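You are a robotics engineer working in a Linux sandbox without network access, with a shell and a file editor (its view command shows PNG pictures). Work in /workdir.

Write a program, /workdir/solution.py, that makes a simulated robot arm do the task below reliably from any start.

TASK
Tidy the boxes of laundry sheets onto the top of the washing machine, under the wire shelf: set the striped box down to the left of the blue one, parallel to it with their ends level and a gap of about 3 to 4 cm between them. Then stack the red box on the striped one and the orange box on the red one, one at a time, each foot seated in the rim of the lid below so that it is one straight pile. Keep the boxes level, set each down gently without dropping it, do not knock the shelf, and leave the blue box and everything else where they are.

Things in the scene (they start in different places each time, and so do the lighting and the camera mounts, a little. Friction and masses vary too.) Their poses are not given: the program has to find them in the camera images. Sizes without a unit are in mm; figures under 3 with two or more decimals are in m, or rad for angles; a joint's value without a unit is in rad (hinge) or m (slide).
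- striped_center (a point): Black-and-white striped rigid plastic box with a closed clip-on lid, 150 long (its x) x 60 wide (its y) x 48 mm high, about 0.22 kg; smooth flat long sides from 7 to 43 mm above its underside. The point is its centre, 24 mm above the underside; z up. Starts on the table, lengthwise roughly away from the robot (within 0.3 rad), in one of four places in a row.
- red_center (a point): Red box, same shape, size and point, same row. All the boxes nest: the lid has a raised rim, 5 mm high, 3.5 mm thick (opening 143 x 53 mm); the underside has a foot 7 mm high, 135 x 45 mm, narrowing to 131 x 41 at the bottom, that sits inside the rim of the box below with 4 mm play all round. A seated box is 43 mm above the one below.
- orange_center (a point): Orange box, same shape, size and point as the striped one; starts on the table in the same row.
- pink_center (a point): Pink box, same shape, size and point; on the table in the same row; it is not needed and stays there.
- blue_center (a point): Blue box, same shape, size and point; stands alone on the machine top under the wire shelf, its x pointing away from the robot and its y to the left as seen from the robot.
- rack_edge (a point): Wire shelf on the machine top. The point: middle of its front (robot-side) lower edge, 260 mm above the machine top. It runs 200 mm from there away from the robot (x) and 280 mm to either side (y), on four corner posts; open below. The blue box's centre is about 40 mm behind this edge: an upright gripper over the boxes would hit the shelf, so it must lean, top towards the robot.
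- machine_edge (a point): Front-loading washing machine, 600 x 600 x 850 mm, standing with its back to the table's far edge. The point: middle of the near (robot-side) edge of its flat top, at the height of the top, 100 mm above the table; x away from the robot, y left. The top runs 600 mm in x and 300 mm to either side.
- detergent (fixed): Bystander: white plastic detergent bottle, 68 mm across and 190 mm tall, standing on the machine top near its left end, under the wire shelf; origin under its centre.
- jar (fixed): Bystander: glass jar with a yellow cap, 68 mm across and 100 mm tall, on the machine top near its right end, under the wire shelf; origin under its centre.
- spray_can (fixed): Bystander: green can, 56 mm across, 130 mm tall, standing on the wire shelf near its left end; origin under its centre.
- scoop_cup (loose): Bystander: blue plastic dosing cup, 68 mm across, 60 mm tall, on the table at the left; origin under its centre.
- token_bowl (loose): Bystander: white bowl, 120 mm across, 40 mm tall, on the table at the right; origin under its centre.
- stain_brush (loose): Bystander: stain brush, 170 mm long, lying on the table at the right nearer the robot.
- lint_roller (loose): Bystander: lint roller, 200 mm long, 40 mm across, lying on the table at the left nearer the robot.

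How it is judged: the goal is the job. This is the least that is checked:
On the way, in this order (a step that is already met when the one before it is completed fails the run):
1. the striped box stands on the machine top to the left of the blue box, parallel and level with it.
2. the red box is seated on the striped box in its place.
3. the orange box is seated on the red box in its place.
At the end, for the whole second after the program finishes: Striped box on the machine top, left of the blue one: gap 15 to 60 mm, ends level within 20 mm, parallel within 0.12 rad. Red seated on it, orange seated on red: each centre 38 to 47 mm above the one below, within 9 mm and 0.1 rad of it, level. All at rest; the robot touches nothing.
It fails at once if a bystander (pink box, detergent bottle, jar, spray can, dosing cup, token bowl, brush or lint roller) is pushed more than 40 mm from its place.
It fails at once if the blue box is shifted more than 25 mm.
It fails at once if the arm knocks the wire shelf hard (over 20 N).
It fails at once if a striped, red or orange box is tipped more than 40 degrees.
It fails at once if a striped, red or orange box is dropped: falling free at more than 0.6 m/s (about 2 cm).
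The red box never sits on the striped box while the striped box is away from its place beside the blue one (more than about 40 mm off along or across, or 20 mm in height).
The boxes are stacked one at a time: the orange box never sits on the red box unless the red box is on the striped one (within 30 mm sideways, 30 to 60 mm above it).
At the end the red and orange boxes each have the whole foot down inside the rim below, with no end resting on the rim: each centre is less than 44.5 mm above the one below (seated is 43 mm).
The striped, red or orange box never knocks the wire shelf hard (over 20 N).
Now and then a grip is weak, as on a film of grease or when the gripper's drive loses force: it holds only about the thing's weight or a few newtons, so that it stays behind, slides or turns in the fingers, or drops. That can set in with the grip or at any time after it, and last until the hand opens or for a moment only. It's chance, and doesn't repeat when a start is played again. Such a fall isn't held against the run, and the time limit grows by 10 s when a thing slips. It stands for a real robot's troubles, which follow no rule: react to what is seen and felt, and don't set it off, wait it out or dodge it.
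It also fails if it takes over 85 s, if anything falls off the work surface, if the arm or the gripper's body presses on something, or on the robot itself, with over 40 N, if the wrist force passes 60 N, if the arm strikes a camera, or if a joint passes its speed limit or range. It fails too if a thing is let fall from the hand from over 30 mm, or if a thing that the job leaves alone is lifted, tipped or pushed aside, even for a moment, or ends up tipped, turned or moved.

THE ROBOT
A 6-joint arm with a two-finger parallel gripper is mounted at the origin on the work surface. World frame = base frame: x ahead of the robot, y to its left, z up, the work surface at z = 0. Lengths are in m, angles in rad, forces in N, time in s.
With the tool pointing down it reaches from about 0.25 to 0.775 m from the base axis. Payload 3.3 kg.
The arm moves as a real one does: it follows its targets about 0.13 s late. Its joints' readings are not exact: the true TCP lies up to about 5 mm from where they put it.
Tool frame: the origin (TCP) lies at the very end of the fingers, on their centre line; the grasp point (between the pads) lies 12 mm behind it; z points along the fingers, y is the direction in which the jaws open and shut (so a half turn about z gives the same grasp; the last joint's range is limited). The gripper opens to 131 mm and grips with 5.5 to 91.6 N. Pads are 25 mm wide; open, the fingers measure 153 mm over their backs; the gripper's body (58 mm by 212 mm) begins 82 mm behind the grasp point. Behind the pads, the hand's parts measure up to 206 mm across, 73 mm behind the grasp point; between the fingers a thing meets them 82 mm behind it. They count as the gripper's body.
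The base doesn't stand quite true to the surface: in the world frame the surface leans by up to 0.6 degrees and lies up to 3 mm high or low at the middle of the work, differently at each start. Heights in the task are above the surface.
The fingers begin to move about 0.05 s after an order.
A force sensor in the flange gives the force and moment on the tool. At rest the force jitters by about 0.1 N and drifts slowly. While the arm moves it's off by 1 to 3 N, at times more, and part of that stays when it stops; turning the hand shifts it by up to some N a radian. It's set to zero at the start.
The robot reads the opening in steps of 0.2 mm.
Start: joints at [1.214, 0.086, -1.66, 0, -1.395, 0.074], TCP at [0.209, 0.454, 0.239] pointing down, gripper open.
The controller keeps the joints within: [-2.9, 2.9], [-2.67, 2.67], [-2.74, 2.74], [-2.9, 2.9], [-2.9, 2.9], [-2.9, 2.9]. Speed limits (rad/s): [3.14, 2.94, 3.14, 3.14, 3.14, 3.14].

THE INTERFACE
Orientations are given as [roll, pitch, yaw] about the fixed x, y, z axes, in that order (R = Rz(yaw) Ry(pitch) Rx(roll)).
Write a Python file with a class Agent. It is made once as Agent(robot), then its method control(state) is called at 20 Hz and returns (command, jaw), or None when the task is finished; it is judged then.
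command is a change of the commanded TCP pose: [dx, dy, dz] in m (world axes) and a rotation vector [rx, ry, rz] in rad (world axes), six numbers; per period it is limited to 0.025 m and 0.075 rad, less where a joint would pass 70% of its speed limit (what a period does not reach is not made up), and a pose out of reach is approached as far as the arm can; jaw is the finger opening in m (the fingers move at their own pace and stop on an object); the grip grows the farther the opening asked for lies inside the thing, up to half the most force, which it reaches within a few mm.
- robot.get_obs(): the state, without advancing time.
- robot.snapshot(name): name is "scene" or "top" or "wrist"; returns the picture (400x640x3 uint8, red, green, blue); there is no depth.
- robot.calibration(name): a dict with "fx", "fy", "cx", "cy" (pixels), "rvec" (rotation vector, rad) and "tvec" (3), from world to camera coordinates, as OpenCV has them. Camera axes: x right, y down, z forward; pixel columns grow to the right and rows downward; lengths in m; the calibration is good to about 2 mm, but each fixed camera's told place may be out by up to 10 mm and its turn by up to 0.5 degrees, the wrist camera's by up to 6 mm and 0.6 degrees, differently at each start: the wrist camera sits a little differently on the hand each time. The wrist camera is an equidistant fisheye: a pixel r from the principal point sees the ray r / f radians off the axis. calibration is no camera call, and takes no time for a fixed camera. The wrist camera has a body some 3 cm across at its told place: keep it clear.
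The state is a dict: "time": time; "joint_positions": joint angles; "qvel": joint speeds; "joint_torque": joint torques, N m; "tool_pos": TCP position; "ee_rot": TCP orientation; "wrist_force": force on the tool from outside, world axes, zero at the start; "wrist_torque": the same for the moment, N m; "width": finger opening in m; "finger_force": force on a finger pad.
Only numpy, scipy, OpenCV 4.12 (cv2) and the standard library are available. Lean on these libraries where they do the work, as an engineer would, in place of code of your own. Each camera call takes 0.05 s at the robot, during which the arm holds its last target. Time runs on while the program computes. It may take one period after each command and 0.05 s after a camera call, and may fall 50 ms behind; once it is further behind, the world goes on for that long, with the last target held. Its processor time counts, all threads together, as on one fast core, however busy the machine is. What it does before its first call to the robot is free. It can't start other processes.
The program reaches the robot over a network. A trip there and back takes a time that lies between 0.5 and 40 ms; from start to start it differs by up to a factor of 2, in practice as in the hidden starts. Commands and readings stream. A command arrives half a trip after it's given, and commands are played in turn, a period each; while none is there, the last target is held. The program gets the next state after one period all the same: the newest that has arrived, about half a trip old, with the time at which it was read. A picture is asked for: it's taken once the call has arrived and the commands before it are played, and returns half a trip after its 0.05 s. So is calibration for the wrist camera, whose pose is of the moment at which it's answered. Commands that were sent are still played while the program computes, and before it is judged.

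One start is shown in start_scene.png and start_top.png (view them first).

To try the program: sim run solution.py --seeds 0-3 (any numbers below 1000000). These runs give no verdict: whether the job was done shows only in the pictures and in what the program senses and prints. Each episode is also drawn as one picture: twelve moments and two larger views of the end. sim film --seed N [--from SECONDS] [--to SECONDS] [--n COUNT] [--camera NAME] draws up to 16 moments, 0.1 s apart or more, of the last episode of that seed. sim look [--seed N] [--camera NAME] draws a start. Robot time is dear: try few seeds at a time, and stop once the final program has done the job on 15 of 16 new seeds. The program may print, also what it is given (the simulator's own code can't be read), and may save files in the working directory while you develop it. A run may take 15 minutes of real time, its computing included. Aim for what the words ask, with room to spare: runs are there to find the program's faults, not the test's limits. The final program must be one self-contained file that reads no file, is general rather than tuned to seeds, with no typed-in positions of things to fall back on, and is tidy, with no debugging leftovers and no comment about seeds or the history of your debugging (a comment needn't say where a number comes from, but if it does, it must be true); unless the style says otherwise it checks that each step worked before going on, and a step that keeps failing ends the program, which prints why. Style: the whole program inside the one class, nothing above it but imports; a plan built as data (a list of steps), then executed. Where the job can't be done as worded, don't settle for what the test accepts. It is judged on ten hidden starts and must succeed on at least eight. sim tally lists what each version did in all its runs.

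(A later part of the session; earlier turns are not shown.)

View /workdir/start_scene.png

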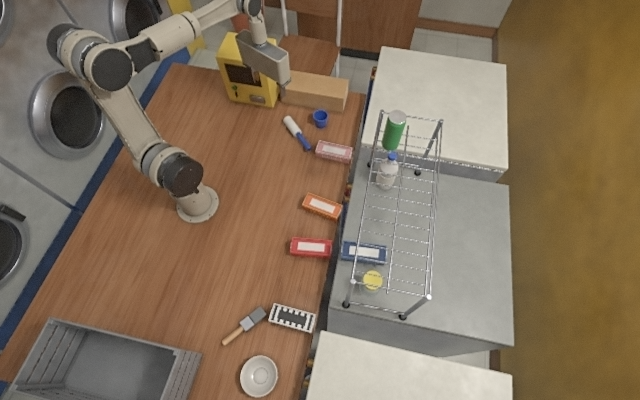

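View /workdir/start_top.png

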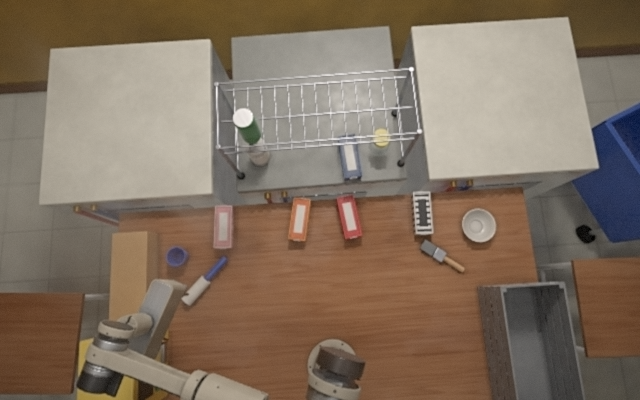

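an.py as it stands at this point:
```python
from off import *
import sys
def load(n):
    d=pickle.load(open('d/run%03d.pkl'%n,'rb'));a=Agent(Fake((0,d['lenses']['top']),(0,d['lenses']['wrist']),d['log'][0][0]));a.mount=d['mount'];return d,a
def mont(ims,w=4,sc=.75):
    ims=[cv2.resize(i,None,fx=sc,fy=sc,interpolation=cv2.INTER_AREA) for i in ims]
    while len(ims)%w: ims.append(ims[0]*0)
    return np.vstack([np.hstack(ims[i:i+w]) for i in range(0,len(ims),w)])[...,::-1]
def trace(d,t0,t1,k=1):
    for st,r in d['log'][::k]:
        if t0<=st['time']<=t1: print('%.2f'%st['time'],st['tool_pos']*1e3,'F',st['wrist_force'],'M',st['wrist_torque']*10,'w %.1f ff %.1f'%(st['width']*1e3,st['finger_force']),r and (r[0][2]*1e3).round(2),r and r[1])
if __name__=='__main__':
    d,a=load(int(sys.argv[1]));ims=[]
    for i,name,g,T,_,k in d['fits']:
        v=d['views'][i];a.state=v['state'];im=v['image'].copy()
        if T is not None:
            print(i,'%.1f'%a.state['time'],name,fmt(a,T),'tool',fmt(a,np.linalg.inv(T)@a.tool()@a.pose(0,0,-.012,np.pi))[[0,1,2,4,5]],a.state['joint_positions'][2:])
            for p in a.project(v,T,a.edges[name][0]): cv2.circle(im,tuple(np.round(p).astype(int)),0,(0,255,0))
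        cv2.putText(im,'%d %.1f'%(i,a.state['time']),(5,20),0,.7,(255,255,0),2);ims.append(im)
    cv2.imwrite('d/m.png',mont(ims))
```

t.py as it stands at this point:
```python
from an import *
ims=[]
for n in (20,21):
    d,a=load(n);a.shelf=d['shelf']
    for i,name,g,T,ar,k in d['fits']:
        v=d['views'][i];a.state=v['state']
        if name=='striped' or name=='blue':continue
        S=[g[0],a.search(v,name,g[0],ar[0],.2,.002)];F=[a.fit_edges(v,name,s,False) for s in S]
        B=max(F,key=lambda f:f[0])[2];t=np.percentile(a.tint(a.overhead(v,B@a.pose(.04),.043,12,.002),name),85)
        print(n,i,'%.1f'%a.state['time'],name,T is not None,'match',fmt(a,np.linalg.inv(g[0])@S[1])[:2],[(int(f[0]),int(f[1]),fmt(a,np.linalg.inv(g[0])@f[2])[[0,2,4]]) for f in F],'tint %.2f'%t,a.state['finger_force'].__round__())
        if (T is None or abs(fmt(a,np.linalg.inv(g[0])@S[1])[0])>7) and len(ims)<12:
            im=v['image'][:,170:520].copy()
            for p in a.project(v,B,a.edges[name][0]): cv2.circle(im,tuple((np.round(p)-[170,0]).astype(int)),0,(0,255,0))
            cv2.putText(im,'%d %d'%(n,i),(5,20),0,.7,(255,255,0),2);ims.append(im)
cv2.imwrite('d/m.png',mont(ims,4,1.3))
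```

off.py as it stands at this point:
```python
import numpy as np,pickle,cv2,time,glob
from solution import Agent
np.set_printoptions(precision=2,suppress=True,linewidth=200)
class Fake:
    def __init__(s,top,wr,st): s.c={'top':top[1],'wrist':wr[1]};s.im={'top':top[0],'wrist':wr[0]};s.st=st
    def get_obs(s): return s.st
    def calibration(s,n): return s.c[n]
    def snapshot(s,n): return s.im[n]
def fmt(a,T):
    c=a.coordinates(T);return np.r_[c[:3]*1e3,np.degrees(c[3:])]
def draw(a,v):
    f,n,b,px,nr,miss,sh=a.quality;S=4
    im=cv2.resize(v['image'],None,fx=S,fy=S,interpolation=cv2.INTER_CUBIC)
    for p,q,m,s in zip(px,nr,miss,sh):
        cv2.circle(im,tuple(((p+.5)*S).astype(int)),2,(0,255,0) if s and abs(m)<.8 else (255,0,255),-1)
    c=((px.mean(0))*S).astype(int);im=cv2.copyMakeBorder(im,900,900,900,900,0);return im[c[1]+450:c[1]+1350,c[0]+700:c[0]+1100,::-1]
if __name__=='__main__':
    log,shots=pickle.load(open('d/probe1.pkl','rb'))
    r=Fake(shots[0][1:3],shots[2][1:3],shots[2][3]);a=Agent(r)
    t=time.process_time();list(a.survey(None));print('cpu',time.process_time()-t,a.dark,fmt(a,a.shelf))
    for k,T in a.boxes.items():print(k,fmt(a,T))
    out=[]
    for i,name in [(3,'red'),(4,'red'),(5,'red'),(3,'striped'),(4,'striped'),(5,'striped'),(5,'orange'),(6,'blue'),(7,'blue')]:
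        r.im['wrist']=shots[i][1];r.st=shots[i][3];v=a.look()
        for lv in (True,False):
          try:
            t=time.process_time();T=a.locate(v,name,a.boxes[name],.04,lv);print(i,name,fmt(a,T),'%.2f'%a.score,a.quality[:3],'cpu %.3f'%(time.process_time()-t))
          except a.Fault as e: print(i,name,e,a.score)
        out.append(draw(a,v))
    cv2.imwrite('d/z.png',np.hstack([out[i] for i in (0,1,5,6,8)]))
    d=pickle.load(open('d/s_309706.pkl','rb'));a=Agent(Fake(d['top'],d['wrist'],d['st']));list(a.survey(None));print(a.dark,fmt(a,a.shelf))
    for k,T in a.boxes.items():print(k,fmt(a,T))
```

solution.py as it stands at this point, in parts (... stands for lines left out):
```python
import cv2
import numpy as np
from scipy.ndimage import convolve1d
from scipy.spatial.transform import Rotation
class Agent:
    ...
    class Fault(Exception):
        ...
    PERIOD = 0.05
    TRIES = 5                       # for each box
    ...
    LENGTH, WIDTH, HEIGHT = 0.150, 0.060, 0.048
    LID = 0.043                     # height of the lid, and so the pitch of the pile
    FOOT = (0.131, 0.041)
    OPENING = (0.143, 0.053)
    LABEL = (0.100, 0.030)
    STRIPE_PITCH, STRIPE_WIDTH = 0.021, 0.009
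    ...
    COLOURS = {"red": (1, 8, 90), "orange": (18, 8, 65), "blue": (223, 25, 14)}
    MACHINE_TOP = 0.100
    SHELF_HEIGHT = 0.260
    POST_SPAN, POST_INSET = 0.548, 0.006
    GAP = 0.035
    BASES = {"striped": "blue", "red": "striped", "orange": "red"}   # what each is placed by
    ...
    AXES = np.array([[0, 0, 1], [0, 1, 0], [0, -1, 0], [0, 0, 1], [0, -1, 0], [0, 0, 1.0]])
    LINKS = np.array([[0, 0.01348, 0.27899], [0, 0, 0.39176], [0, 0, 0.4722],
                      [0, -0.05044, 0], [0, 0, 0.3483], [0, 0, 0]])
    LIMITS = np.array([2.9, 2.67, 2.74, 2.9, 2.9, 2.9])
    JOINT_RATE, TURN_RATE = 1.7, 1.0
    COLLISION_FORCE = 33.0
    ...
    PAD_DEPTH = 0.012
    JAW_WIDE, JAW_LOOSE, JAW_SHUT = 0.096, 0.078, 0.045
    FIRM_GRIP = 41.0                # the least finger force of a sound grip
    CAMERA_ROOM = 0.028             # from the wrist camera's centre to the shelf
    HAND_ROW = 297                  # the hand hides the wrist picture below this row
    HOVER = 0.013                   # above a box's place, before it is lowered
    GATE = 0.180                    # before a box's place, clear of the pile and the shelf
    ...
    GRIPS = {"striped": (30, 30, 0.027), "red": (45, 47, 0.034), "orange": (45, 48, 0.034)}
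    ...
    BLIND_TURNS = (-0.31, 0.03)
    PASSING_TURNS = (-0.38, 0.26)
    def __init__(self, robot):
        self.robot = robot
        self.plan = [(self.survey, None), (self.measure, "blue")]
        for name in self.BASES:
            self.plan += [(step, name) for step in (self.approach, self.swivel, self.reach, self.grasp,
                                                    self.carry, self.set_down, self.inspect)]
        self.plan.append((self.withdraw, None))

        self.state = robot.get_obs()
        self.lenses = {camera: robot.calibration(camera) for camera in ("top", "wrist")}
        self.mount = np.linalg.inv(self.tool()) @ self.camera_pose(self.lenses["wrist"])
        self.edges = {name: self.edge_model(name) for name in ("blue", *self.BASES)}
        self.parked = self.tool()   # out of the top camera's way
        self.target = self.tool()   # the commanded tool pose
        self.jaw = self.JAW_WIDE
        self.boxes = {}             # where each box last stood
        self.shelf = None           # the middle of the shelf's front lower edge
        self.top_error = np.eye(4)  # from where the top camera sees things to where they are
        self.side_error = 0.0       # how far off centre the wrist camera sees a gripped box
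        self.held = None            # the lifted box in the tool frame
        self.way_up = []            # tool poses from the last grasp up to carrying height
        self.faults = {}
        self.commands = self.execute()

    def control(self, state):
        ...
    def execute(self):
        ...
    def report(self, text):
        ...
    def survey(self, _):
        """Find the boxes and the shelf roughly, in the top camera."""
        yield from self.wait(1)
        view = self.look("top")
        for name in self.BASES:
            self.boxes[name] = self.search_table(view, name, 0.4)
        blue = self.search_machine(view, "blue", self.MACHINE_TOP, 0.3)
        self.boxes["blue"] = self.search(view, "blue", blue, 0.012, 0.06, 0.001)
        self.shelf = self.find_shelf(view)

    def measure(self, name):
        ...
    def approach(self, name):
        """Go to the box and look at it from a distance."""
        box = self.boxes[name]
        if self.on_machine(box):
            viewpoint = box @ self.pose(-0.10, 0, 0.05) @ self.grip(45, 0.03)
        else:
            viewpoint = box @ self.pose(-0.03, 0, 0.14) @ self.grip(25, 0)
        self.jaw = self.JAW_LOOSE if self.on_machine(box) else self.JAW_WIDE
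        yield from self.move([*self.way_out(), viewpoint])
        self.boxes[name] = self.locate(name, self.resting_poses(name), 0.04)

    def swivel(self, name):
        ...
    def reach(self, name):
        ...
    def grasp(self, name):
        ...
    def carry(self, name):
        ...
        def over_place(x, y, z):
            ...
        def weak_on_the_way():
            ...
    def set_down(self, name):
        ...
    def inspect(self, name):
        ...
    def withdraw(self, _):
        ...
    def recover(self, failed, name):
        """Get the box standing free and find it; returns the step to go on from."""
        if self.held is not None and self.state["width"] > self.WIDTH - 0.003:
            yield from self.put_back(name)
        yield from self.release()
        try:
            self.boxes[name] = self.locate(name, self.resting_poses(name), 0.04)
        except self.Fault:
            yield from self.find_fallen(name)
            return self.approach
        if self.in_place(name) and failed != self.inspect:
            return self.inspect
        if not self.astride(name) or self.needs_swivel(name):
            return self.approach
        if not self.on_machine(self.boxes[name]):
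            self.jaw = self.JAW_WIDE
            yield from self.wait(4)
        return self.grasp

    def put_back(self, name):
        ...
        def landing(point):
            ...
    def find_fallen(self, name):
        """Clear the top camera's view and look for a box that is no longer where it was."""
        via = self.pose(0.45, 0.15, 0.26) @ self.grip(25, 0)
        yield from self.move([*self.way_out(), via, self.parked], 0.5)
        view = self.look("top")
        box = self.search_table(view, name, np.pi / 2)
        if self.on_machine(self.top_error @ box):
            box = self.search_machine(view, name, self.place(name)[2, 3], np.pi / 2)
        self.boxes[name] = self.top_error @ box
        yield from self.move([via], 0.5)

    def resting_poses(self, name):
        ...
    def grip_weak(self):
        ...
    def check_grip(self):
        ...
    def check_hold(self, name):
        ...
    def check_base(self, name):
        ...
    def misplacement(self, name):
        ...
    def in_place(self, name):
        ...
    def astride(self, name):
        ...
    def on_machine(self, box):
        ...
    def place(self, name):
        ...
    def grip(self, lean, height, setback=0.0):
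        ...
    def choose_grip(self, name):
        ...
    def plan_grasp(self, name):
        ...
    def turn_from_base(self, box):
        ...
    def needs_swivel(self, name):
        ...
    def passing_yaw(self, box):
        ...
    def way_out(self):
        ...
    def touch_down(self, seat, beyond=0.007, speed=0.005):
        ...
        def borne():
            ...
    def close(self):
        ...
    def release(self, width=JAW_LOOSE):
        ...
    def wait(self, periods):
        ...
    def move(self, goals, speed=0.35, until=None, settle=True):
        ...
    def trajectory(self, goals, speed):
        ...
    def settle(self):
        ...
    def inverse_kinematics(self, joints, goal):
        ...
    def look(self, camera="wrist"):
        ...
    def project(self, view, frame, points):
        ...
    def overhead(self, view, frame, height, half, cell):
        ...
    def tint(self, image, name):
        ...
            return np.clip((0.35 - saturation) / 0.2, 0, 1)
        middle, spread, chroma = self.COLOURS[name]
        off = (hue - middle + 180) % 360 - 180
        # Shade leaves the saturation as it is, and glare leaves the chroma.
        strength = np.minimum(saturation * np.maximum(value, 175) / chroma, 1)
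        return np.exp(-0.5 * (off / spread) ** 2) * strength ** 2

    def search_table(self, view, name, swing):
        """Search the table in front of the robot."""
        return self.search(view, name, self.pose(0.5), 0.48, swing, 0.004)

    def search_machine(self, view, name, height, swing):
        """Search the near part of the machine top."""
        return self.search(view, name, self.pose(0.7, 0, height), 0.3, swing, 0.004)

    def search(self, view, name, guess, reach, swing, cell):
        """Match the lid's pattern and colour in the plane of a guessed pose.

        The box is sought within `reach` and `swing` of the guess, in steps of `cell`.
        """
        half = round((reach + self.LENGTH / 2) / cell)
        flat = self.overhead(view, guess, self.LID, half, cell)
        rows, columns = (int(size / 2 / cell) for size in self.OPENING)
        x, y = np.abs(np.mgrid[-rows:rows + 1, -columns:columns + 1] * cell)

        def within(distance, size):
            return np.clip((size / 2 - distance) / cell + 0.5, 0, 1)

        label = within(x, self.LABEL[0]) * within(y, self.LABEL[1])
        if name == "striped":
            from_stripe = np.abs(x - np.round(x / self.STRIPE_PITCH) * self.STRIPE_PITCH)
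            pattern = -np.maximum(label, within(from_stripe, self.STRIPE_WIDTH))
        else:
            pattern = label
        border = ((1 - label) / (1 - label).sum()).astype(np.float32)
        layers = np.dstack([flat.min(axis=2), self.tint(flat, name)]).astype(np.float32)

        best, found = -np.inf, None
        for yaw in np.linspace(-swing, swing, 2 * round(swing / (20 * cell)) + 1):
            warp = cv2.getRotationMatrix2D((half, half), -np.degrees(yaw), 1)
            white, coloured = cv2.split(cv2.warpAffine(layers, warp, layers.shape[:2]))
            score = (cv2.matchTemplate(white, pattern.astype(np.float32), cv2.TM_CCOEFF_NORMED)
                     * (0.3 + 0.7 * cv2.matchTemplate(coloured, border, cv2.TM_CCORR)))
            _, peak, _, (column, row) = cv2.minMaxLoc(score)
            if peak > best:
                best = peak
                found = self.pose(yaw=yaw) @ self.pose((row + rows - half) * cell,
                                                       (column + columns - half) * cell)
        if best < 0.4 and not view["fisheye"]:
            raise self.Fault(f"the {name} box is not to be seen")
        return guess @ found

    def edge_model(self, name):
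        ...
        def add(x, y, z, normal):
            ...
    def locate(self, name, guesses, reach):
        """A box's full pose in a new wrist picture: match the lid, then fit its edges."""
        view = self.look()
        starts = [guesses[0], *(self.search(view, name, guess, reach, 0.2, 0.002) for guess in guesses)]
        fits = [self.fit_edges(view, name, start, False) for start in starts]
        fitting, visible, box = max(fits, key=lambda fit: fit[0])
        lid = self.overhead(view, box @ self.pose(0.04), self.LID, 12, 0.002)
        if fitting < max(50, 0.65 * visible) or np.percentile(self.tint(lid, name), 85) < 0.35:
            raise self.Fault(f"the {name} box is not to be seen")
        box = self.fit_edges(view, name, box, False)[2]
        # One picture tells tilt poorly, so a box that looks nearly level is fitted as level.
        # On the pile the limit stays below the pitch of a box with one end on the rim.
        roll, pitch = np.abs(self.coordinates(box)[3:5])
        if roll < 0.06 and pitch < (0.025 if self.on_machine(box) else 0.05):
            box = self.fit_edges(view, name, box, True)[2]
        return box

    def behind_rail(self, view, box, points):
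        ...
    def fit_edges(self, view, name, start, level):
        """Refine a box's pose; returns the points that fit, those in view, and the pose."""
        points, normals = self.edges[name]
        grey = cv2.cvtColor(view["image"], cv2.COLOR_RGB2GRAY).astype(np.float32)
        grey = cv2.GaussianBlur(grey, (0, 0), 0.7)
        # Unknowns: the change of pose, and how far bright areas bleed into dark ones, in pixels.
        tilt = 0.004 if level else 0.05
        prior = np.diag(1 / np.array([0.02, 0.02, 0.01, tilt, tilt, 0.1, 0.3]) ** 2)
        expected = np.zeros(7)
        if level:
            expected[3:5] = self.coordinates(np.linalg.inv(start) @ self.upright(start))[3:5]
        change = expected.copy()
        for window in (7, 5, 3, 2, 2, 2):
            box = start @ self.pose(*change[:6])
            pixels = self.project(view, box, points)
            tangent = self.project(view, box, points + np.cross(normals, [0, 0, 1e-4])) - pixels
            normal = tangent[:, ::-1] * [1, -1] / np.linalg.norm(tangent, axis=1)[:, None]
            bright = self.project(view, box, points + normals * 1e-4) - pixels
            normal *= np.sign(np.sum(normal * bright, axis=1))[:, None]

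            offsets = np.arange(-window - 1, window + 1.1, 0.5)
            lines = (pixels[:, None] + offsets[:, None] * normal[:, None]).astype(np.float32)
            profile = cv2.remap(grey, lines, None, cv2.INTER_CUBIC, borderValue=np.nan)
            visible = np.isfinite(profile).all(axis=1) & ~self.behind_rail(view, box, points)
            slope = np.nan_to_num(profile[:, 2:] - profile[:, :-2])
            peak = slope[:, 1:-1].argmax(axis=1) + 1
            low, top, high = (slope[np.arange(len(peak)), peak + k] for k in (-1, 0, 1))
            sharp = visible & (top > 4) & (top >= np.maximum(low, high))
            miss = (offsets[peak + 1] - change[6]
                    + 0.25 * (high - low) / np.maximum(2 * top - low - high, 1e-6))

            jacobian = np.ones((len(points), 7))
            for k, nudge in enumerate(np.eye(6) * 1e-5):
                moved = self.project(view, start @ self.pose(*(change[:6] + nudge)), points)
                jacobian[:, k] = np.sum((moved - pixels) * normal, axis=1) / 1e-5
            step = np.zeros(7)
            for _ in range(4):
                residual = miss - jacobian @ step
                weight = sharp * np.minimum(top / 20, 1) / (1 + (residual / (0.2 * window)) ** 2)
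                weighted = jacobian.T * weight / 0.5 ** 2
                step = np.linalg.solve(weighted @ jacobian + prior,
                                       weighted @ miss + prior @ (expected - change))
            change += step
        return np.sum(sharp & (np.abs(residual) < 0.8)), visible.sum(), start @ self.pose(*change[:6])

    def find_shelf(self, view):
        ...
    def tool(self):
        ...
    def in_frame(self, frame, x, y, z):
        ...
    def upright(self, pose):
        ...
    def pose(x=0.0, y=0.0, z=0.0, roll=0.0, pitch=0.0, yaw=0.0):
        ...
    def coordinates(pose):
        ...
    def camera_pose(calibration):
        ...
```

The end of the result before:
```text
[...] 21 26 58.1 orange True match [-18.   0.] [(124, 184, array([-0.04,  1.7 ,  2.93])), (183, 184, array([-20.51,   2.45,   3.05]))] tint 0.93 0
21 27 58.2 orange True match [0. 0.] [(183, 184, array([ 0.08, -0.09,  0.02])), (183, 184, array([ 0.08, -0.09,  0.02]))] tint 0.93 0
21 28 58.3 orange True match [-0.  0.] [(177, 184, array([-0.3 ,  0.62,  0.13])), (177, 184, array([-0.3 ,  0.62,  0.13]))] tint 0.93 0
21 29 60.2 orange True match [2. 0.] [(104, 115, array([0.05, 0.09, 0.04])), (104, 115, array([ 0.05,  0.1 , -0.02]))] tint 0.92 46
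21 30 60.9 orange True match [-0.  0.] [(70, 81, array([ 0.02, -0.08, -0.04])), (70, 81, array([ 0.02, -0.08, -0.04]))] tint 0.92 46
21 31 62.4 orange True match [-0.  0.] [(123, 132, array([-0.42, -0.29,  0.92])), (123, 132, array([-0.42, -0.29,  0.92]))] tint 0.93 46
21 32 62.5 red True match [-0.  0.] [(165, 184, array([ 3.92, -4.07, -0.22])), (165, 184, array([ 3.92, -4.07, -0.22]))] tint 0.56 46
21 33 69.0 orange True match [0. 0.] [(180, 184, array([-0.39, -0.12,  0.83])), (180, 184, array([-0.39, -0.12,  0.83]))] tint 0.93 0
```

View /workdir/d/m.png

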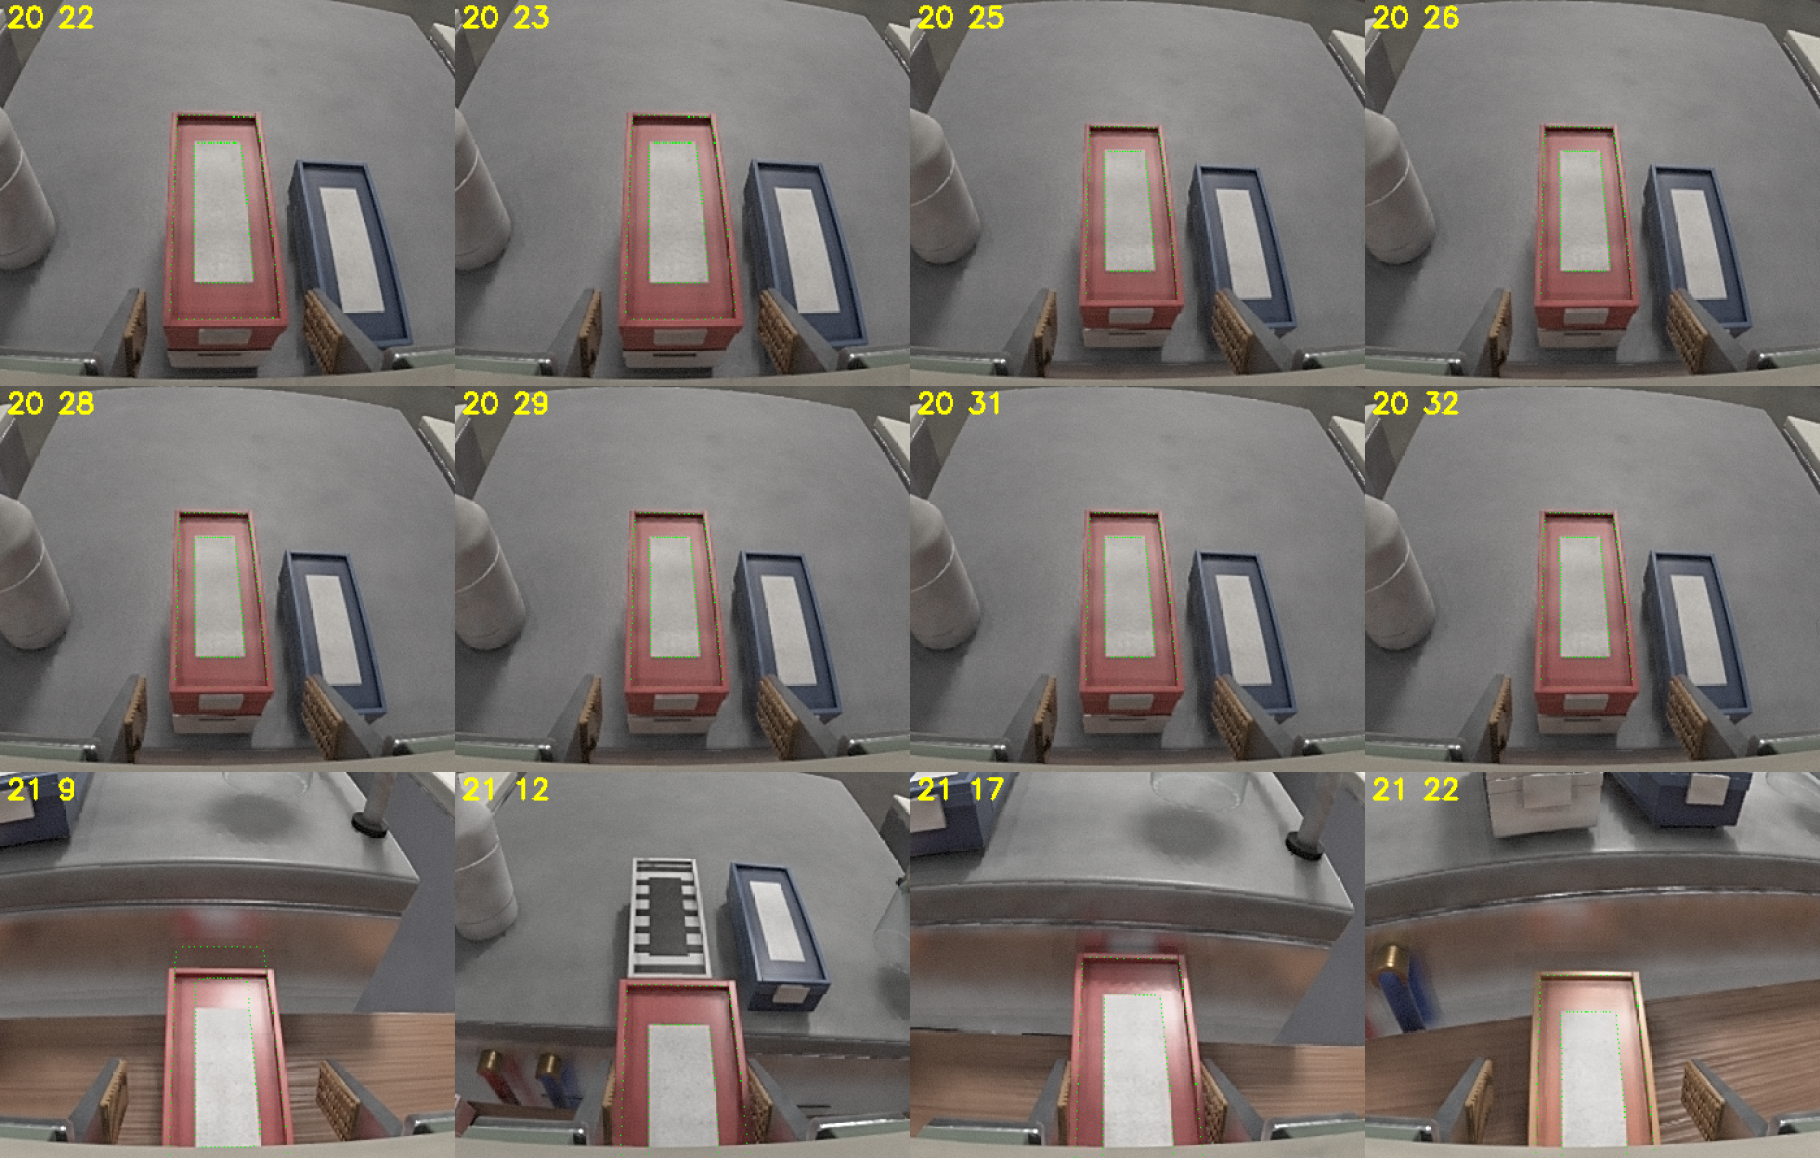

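```bash
cd /workdir; python3 - <<'E'
s=open('solution.py').read()
def rep(a,b):
    global s
    assert s.count(a)==1,a
    s=s.replace(a,b)
rep('for camera in ("top", "wrist")}','for camera in ("top", "scene", "wrist")}')
rep('''        """Find the boxes and the shelf roughly, in the top camera."""
        yield from self.wait(1)
        view = self.look("top")
        for name in self.BASES:
            self.boxes[name] = self.search_table(view, name, 0.4)
        blue = self.search_machine(view, "blue", self.MACHINE_TOP, 0.3)
        self.boxes["blue"] = self.search(view, "blue", blue, 0.012, 0.06, 0.001)
''','''        """Find the boxes and the shelf roughly, in the fixed cameras."""
        yield from self.wait(1)
        for name in self.BASES:
            self.boxes[name] = self.spot_on_table(name, 0.4)
        view = self.look("top")
        blue = self.spot_on_machine(view, "blue", self.MACHINE_TOP, 0.3)
        _, self.boxes["blue"] = self.search(view, "blue", blue, 0.012, 0.06, 0.001)
''')
rep('''        view = self.look("top")
        box = self.search_table(view, name, np.pi / 2)
        if self.on_machine(self.top_error @ box):
            box = self.search_machine(view, name, self.place(name)[2, 3], np.pi / 2)
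''','''        box = self.spot_on_table(name, np.pi / 2)
        if self.on_machine(self.top_error @ box):
            box = self.spot_on_machine(self.look("top"), name, self.place(name)[2, 3], np.pi / 2)
''')
i,j=s.index("    def search_table("),s.index("    def search(")
s=s[:i]+'''    def spot_on_table(self, name, swing):
        """Search the table in front of the robot, from a second side if glare leaves doubt."""
        matches = []
        for camera in ("top", "scene"):
            matches.append(self.search(self.look(camera), name, self.pose(0.5), 0.48, swing, 0.004))
            if matches[-1][0] > 0.7:
                break
        score, box = max(matches, key=lambda match: match[0])
        if score < 0.5:
            raise self.Fault(f"the {name} box is not to be seen standing upright")
        return box

    def spot_on_machine(self, view, name, height, swing):
        """Search the near part of the machine top."""
        score, box = self.search(view, name, self.pose(0.7, 0, height), 0.3, swing, 0.004)
        if score < 0.35:
            raise self.Fault(f"the {name} box is not to be seen on the machine")
        return box

'''+s[j:]
rep("in steps of `cell`.\n","in steps of `cell`.\n        Returns the best score, at most 1, and its pose.\n")
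rep('''        if best < 0.4 and not view["fisheye"]:
            raise self.Fault(f"the {name} box is not to be seen")
        return guess @ found''','''        return best, guess @ found''')
i,j=s.index("        starts = [guesses[0]"),s.index("        # One picture tells")
s=s[:i]+'''        matches = [self.search(view, name, guess, reach, 0.2, 0.002)[1] for guess in guesses]
        fits = [self.fit_edges(view, name, start, False) for start in (guesses[0], *matches)]
        quality, box = max(fits, key=lambda fit: fit[0])
        lid = self.overhead(view, box @ self.pose(0.04), self.LID, 12, 0.002)
        colour = max(self.COLOURS, key=lambda other: np.percentile(self.tint(lid, other), 85))
        if quality < 0.62 or name not in ("striped", colour):
            raise self.Fault(f"the {name} box is not to be seen")
        _, box = self.fit_edges(view, name, box, False)
'''+s[j:]
rep("            box = self.fit_edges(view, name, box, True)[2]","            _, box = self.fit_edges(view, name, box, True)")
rep('''returns the points that fit, those in view, and the pose."""''','''returns how well the edges fit, from 0 to 1, and the pose."""''')
rep('''        return np.sum(sharp & (np.abs(residual) < 0.8)), visible.sum(), start @ self.pose(*change[:6])
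''','''        # The few cross edges alone fix the box lengthwise, so they count as much as the long ones.
        fitting, cross = sharp & (np.abs(residual) < 0.8), normals[:, 0] != 0
        shares = [(fitting[part].sum() + 1) / (visible[part].sum() + 2) for part in (cross, ~cross)]
        return np.mean(shares) if fitting.sum() >= 50 else 0.0, start @ self.pose(*change[:6])
''')
rep('''        self.boxes[name] = self.locate(name, self.resting_poses(name), 0.04)

    def swivel''','''        self.boxes[name] = self.locate(name, self.resting_poses(name), 0.05)

    def swivel''')
rep("# out of the top camera's way","# out of the fixed cameras' way")
rep("Clear the top camera's view and","Clear the fixed cameras' view and")
open('solution.py','w').write(s)
E
sed -i "s/s.c={'top':top\[1\],'wrist':wr\[1\]}/s.c={'top':top[1],'scene':top[1],'wrist':wr[1]}/" off.py
cat > t.py <<'E'
from an import *
Q=[]
for n in range(7,22):
    d,a=load(n);a.shelf=d['shelf']
    for i,name,g,T,ar,k in d['fits']:
        v=d['views'][i];a.look=lambda:v
        try: N=a.locate(name,g,*ar)
        except a.Fault: N=None
        if N is not None:
            q=a.fit_edges(v,name,N,False)[0];alt=0
            for dx in(-.021,.021,.01,-.01):
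                qq,B=a.fit_edges(v,name,N@a.pose(dx),False)
                if abs(fmt(a,np.linalg.inv(N)@B)[0])>5: alt=max(alt,qq)
            Q.append((n,i,q,alt,q-alt))
        if (N is None)!=(T is None) or (N is not None and abs(fmt(a,np.linalg.inv(T)@N)[:3]).max()>2.5): print(n,i,name,T is not None,N is not None, fmt(a,np.linalg.inv(T)@N) if N is not None and T is not None else '')
Q=np.array(Q);print(len(Q));print(Q[Q[:,2].argsort()[:6]]);print(Q[Q[:,4].argsort()[:6]])
log,shots=pickle.load(open('d/probe1.pkl','rb'));e=pickle.load(open('d/s_309706.pkl','rb'))
for cams in ({'top':shots[0][1:3],'scene':shots[1][1:3]},e):
  for c in('top','scene'):
    im,cal=cams[c];v=dict(image=im,lens=cal,pose=a.camera_pose(cal),fisheye=False)
    print(c,[(round(s,2),fmt(a,T)[[0,1,5]]) for s,T in (a.search(v,nm,a.pose(.5),.48,.4,.004) for nm in a.BASES)])
E
python3 t.py
```

```text
20 22 red False True 
20 23 red False True 
20 25 red False True 
20 26 red False True 
20 28 red False True 
20 29 red False True 
20 31 red False True 
20 32 red False True 
21 23 orange True True [-21.38  -0.    -0.39   0.05   0.22  -0.06]
21 25 orange True True [-20.47  -0.06  -0.38  -0.01   0.25  -0.05]
354
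[[21.   11.    0.62  0.84 -0.22]
 [21.   10.    0.62  0.85 -0.23]
 [21.   30.    0.68  0.8  -0.12]
 [21.   24.    0.7   0.81 -0.11]
 [13.   37.    0.71  0.7   0.  ]
 [13.   35.    0.74  0.74 -0.01]]
[[21.   10.    0.62  0.85 -0.23]
 [21.   11.    0.62  0.84 -0.22]
 [21.   30.    0.68  0.8  -0.12]
 [21.   24.    0.7   0.81 -0.11]
 [13.   35.    0.74  0.74 -0.01]
 [13.   37.    0.71  0.7   0.  ]]
top [(0.9, array([494.67, -96.02,  13.75])), (0.84, array([505.96, 324.56,  -4.58])), (0.92, array([ 499.63, -304.95,   -4.58]))]
scene [(0.88, array([479.6 , -91.04,  18.33])), (0.57, array([490.65, 333.82,  -4.58])), (0.91, array([ 487.67, -303.99,   -4.58]))]
top [(0.89, array([ 489.77, -127.59,   -4.58])), (0.84, array([ 496.41, -323.56,   -9.17])), (0.92, array([488.41, 305.9 ,  -4.58]))]
scene [(0.89, array([ 501.73, -128.55,   -4.58])), (0.84, array([ 508.25, -325.47,   -9.17])), (0.84, array([499.73, 296.97,  -4.58]))]
```

```bash
cd /workdir; python3 - <<'E'
s=open('solution.py').read()
def rep(a,b):
    global s
    assert s.count(a)==1,a
    s=s.replace(a,b)
rep("(visible[part].sum() + 2)","(visible[part].sum() + 1)")
i,j=s.index("        matches = [self.search(view, name, guess, reach, 0.2"),s.index("        lid = self.overhead(view, box @")
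s=s[:i]+'''        quality, box = self.fit_edges(view, name, guesses[0], False)
        starts = [self.search(view, name, guess, reach, 0.2, 0.002)[1] for guess in guesses]
        if quality < 0.8:           # glare can make the label look longer than it is
            starts += [starts[0] @ self.pose(along) for along in (-0.02, -0.01, 0.01, 0.02)]
        for start in starts:
            fit = self.fit_edges(view, name, start, False)
            if fit[0] > quality + 0.04:
                quality, box = fit
'''+s[j:]
open('solution.py','w').write(s)
E
python3 t.py | head -28;  sim run solution.py --seeds 205,207 | grep -v -e printed -e drawn
```

```text
20 22 red False True 
20 23 red False True 
20 25 red False True 
20 26 red False True 
20 28 red False True 
20 29 red False True 
20 31 red False True 
20 32 red False True 
21 10 red True True [-21.28   0.05  -0.13   0.07   0.06  -0.04]
21 11 red True True [-21.3    0.05  -0.18   0.07   0.07  -0.07]
21 23 orange True True [-21.38  -0.    -0.39   0.05   0.22  -0.06]
21 24 orange True True [-21.45  -0.    -0.27   0.03   0.25  -0.04]
21 25 orange True True [-20.47  -0.06  -0.38  -0.01   0.25  -0.05]
354
[[ 8.   14.    0.8   0.56  0.24]
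 [21.    9.    0.8   0.72  0.08]
 [ 9.   19.    0.82  0.63  0.19]
 [15.   32.    0.83  0.58  0.26]
 [20.   25.    0.85  0.53  0.32]
 [20.   28.    0.85  0.54  0.3 ]]
[[21.   30.    0.93  0.95 -0.02]
 [13.   35.    1.    1.    0.  ]
 [13.   37.    0.96  0.96  0.  ]
 [13.   36.    0.96  0.95  0.01]
 [21.    9.    0.8   0.72  0.08]
 [21.   17.    0.86  0.77  0.1 ]]
top [(0.9, array([494.67, -96.02,  13.75])), (0.84, array([505.96, 324.56,  -4.58])), (0.92, array([ 499.63, -304.95,   -4.58]))]
scene [(0.88, array([479.6 , -91.04,  18.33])), (0.57, array([490.65, 333.82,  -4.58])), (0.91, array([ 487.67, -303.99,   -4.58]))]
seed 205: ran (73.46 s, 0.74 s of it while the program computed)
  peaks (forces smoothed over 0.04 s; joint_speed as a share of its limit): {'wrist_N': 11.62, 'joint_speed': 0.56}
     17.3 s  striped is in place to [-0.7 -0.7  1.3] mm, [ 0.   0.1 -0.1] deg
     35.9 s  red is in place to [-0.3  0.3  0.7] mm, [-0.  0.  0.] deg
     48.2 s  carry orange: the box slipped in the fingers
     56.9 s  grasp orange: the box slipped in the fingers
     71.0 s  orange is in place to [ 0.6  0.1 -1.8] mm, [-0.1  0.3 -0.1] deg
     72.2 s  done: the pile stands beside the blue box
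seed 207: ran (48.83 s, 0.72 s of it while the program computed)
  peaks (forces smoothed over 0.04 s; joint_speed as a share of its limit): {'wrist_N': 9.5, 'joint_speed': 0.55}
     17.0 s  striped is in place to [ 0.8 -0.3  1.9] mm, [0.2 0.2 0.1] deg
     32.3 s  red is in place to [1.1 0.3 1.1] mm, [0.  0.3 0. ] deg
     46.4 s  orange is in place to [ 1.5  0.6 -0.2] mm, [ 0.  -0.   0.1] deg
     47.5 s  done: the pile stands beside the blue box
2 run
```

```bash
cd /workdir; cat solution.py wrap.txt > dev.py; sim run dev.py --seeds 205 | grep -v -e printed -e drawn; python3 an.py 22 | grep orange; python3 -c "
from an import *
d,a=load(22);a.shelf=d['shelf'];ims=[]
for i,name,g,T,ar,k in d['fits']:
    if name=='orange':
        v=d['views'][i];q,B=a.fit_edges(v,name,T,False);q2,B2=a.fit_edges(v,name,T,True);print(i,round(q,2),fmt(a,B),round(q2,2),fmt(a,B2))
        im=v['image'][:,220:470].copy()
        for p in a.project(v,T,a.edges[name][0]): cv2.circle(im,tuple((np.round(p)-[220,0]).astype(int)),0,(0,255,0))
        cv2.putText(im,'%d'%(i),(5,20),0,.7,(255,255,0),2);ims.append(im)
cv2.imwrite('d/m.png',mont(ims[:12],4,1.8))"
```

View /workdir/d/m.png

```text
seed 205: ran (71.75 s, 1.89 s of it while the program computed)
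  peaks (forces smoothed over 0.04 s; joint_speed as a share of its limit): {'wrist_N': 12.07, 'joint_speed': 0.56}
     17.6 s  striped is in place to [-0.2 -0.8  0.7] mm, [ 0.   0.  -0.1] deg
     36.1 s  red is in place to [-0.3  0.2  0.9] mm, [-0.   0.3 -0.1] deg
     39.8 s  swivel orange: the grip is weak
     52.5 s  carry orange: the box slipped in the fingers
     69.3 s  orange is in place to [ 0.3  0.2 -0.9] mm, [-0.   0.4 -0. ] deg
     70.4 s  done: the pile stands beside the blue box
    d/run022.pkl
1 run
19 37.6 orange [493.54  87.13   3.41   0.03   0.02   6.  ] tool [-28.94  -3.02 137.68 -25.18  -1.4 ] [-2.3  -0.17 -0.66  0.35]
20 38.6 orange [493.65  86.51   2.91  -0.02   0.03   5.93] tool [  0.26  -2.26  43.19 -28.06   0.04] [-2.37 -0.31 -0.3   0.46]
21 40.4 orange [493.89  86.43   2.98  -0.03   0.03   5.72] tool [ -0.32  -3.13  30.16 -28.03   0.2 ] [-2.38 -0.35 -0.26  0.51]
22 41.6 orange [493.45  87.21   3.16   0.05   0.07   5.83] tool [-29.75  -4.04 139.61 -25.06  -0.07] [-2.29 -0.15 -0.67  0.31]
23 42.8 orange [493.34  86.41   3.6   -0.03   0.05   5.7 ] tool [  0.55  -2.12  42.31 -28.03   0.08] [-2.37 -0.31 -0.3   0.47]
24 46.5 orange [494.71  87.23   3.36  -0.03   0.09 -11.82] tool [ -1.25  -3.89  30.57 -28.13   0.  ] [-2.38 -0.78 -0.39  1.28]
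25 48.2 orange [494.25  87.3    4.35  -0.08   0.13 -11.78] tool [  0.43  -3.1   45.41 -47.06  -0.15] [-2.59 -2.06 -0.46  2.51]
26 49.6 orange [494.29  82.27   4.35  -6.63  -0.21 -11.85] tool [ -1.28  -2.28  33.51 -46.24  -6.76] [-2.59 -2.13 -0.47  2.58]
27 50.5 orange [495.59  82.37  18.35  -6.63  -0.4  -11.88] tool [ -1.2   -2.26  33.43 -46.24  -6.84] [-2.59 -2.05 -0.46  2.5 ]
28 52.5 orange [518.2  126.78 209.03   5.81   1.82   0.04] tool [ -1.22  -3.16  33.33 -48.45  -0.43] [-2.4  -0.6  -0.42  0.93]
29 53.6 orange [483.28  87.2  213.95  -0.05   0.14 -11.91] tool [ -0.84  -3.2   33.8  -47.18   0.01] [-2.44 -0.89 -0.72  1.34]
30 58.6 orange [494.37  82.13   4.84  -0.08   0.13 -11.86] tool [  0.06  -3.42  33.97 -47.36  -0.12] [-2.6  -2.17 -0.47  2.61]
31 59.0 orange [494.26  82.14   4.58  -0.07   0.17 -11.89] tool [ -0.09  -3.    34.16 -47.33  -0.11] [-2.6  -2.17 -0.47  2.61]
32 60.2 orange [495.77  86.99   4.27  -0.04   0.1  -12.17] tool [ -0.48  -3.25  34.62 -46.95   0.32] [-2.59 -2.13 -0.47  2.58]
33 61.0 orange [496.04  86.83  16.14  -0.04   0.09 -12.18] tool [ -0.5   -3.26  34.59 -46.97   0.37] [-2.59 -2.04 -0.46  2.5 ]
34 63.0 orange [519.38 122.35 208.54  -0.03   0.07   0.04] tool [ -0.51  -3.21  34.64 -47.07   0.32] [-2.39 -0.78 -0.5   1.06]
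36 69.3 orange [699.99  42.38 189.36  -0.04   0.37  -0.01] tool [-75.77  -3.71  47.31 -45.38   0.  ] [-2.14 -0.38 -0.36  0.49]
19 0.96 [493.21  87.83   3.62   1.     0.44   5.97] 0.96 [493.55  87.13   3.4    0.03   0.02   6.  ]
20 0.95 [493.53  86.3    3.    -0.3    0.33   5.9 ] 0.95 [493.66  86.51   2.91  -0.02   0.03   5.93]
21 0.98 [493.78  86.11   3.05  -0.46   0.34   5.67] 0.97 [493.88  86.43   2.99  -0.03   0.03   5.72]
22 0.98 [492.64  88.03   3.83   1.18   1.21   5.78] 0.98 [493.45  87.21   3.16   0.05   0.07   5.83]
23 0.97 [493.15  86.07   3.67  -0.48   0.53   5.64] 0.97 [493.34  86.42   3.6   -0.03   0.05   5.7 ]
24 0.98 [494.29  86.93   3.58  -0.59   0.81 -11.9 ] 0.97 [494.71  87.23   3.35  -0.03   0.09 -11.81]
25 0.97 [493.83  86.92   4.72  -0.76   1.63 -12.02] 0.96 [494.26  87.29   4.33  -0.08   0.13 -11.78]
26 0.75 [494.23  82.11   4.41  -6.87  -0.16 -11.86] 0.78 [494.55  87.11   4.3   -0.11   0.03 -11.8 ]
27 0.75 [495.61  82.44  18.33  -6.54  -0.42 -11.88] 0.78 [495.96  87.16  18.12  -0.11   0.02 -11.85]
28 0.96 [518.21 126.79 209.02   5.82   1.82   0.04] 0.74 [518.82 122.57 208.39   0.04   0.03   0.06]
29 0.97 [482.88  86.8  214.41  -0.81   1.28 -12.08] 0.92 [483.3   87.19 213.93  -0.06   0.13 -11.91]
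30 0.99 [494.23  81.54   4.98  -0.95   0.99 -11.96] 0.98 [494.37  82.13   4.83  -0.09   0.13 -11.85]
31 0.98 [494.12  81.8    4.73  -0.58   1.05 -11.99] 0.97 [494.25  82.14   4.6   -0.07   0.17 -11.88]
32 0.98 [495.47  86.72   4.66  -0.58   1.08 -12.3 ] 0.94 [495.79  86.99   4.25  -0.04   0.09 -12.18]
33 0.98 [495.76  86.57  16.49  -0.55   0.89 -12.29] 0.95 [496.04  86.82  16.13  -0.04   0.09 -12.17]
34 0.92 [519.23 122.21 208.81  -0.27   0.76  -0.04] 0.88 [519.38 122.35 208.54  -0.03   0.07   0.04]
36 0.84 [699.59  42.31 189.7   -0.17   0.6   -0.04] 0.85 [700.    42.38 189.35  -0.04   0.37  -0.01]
```

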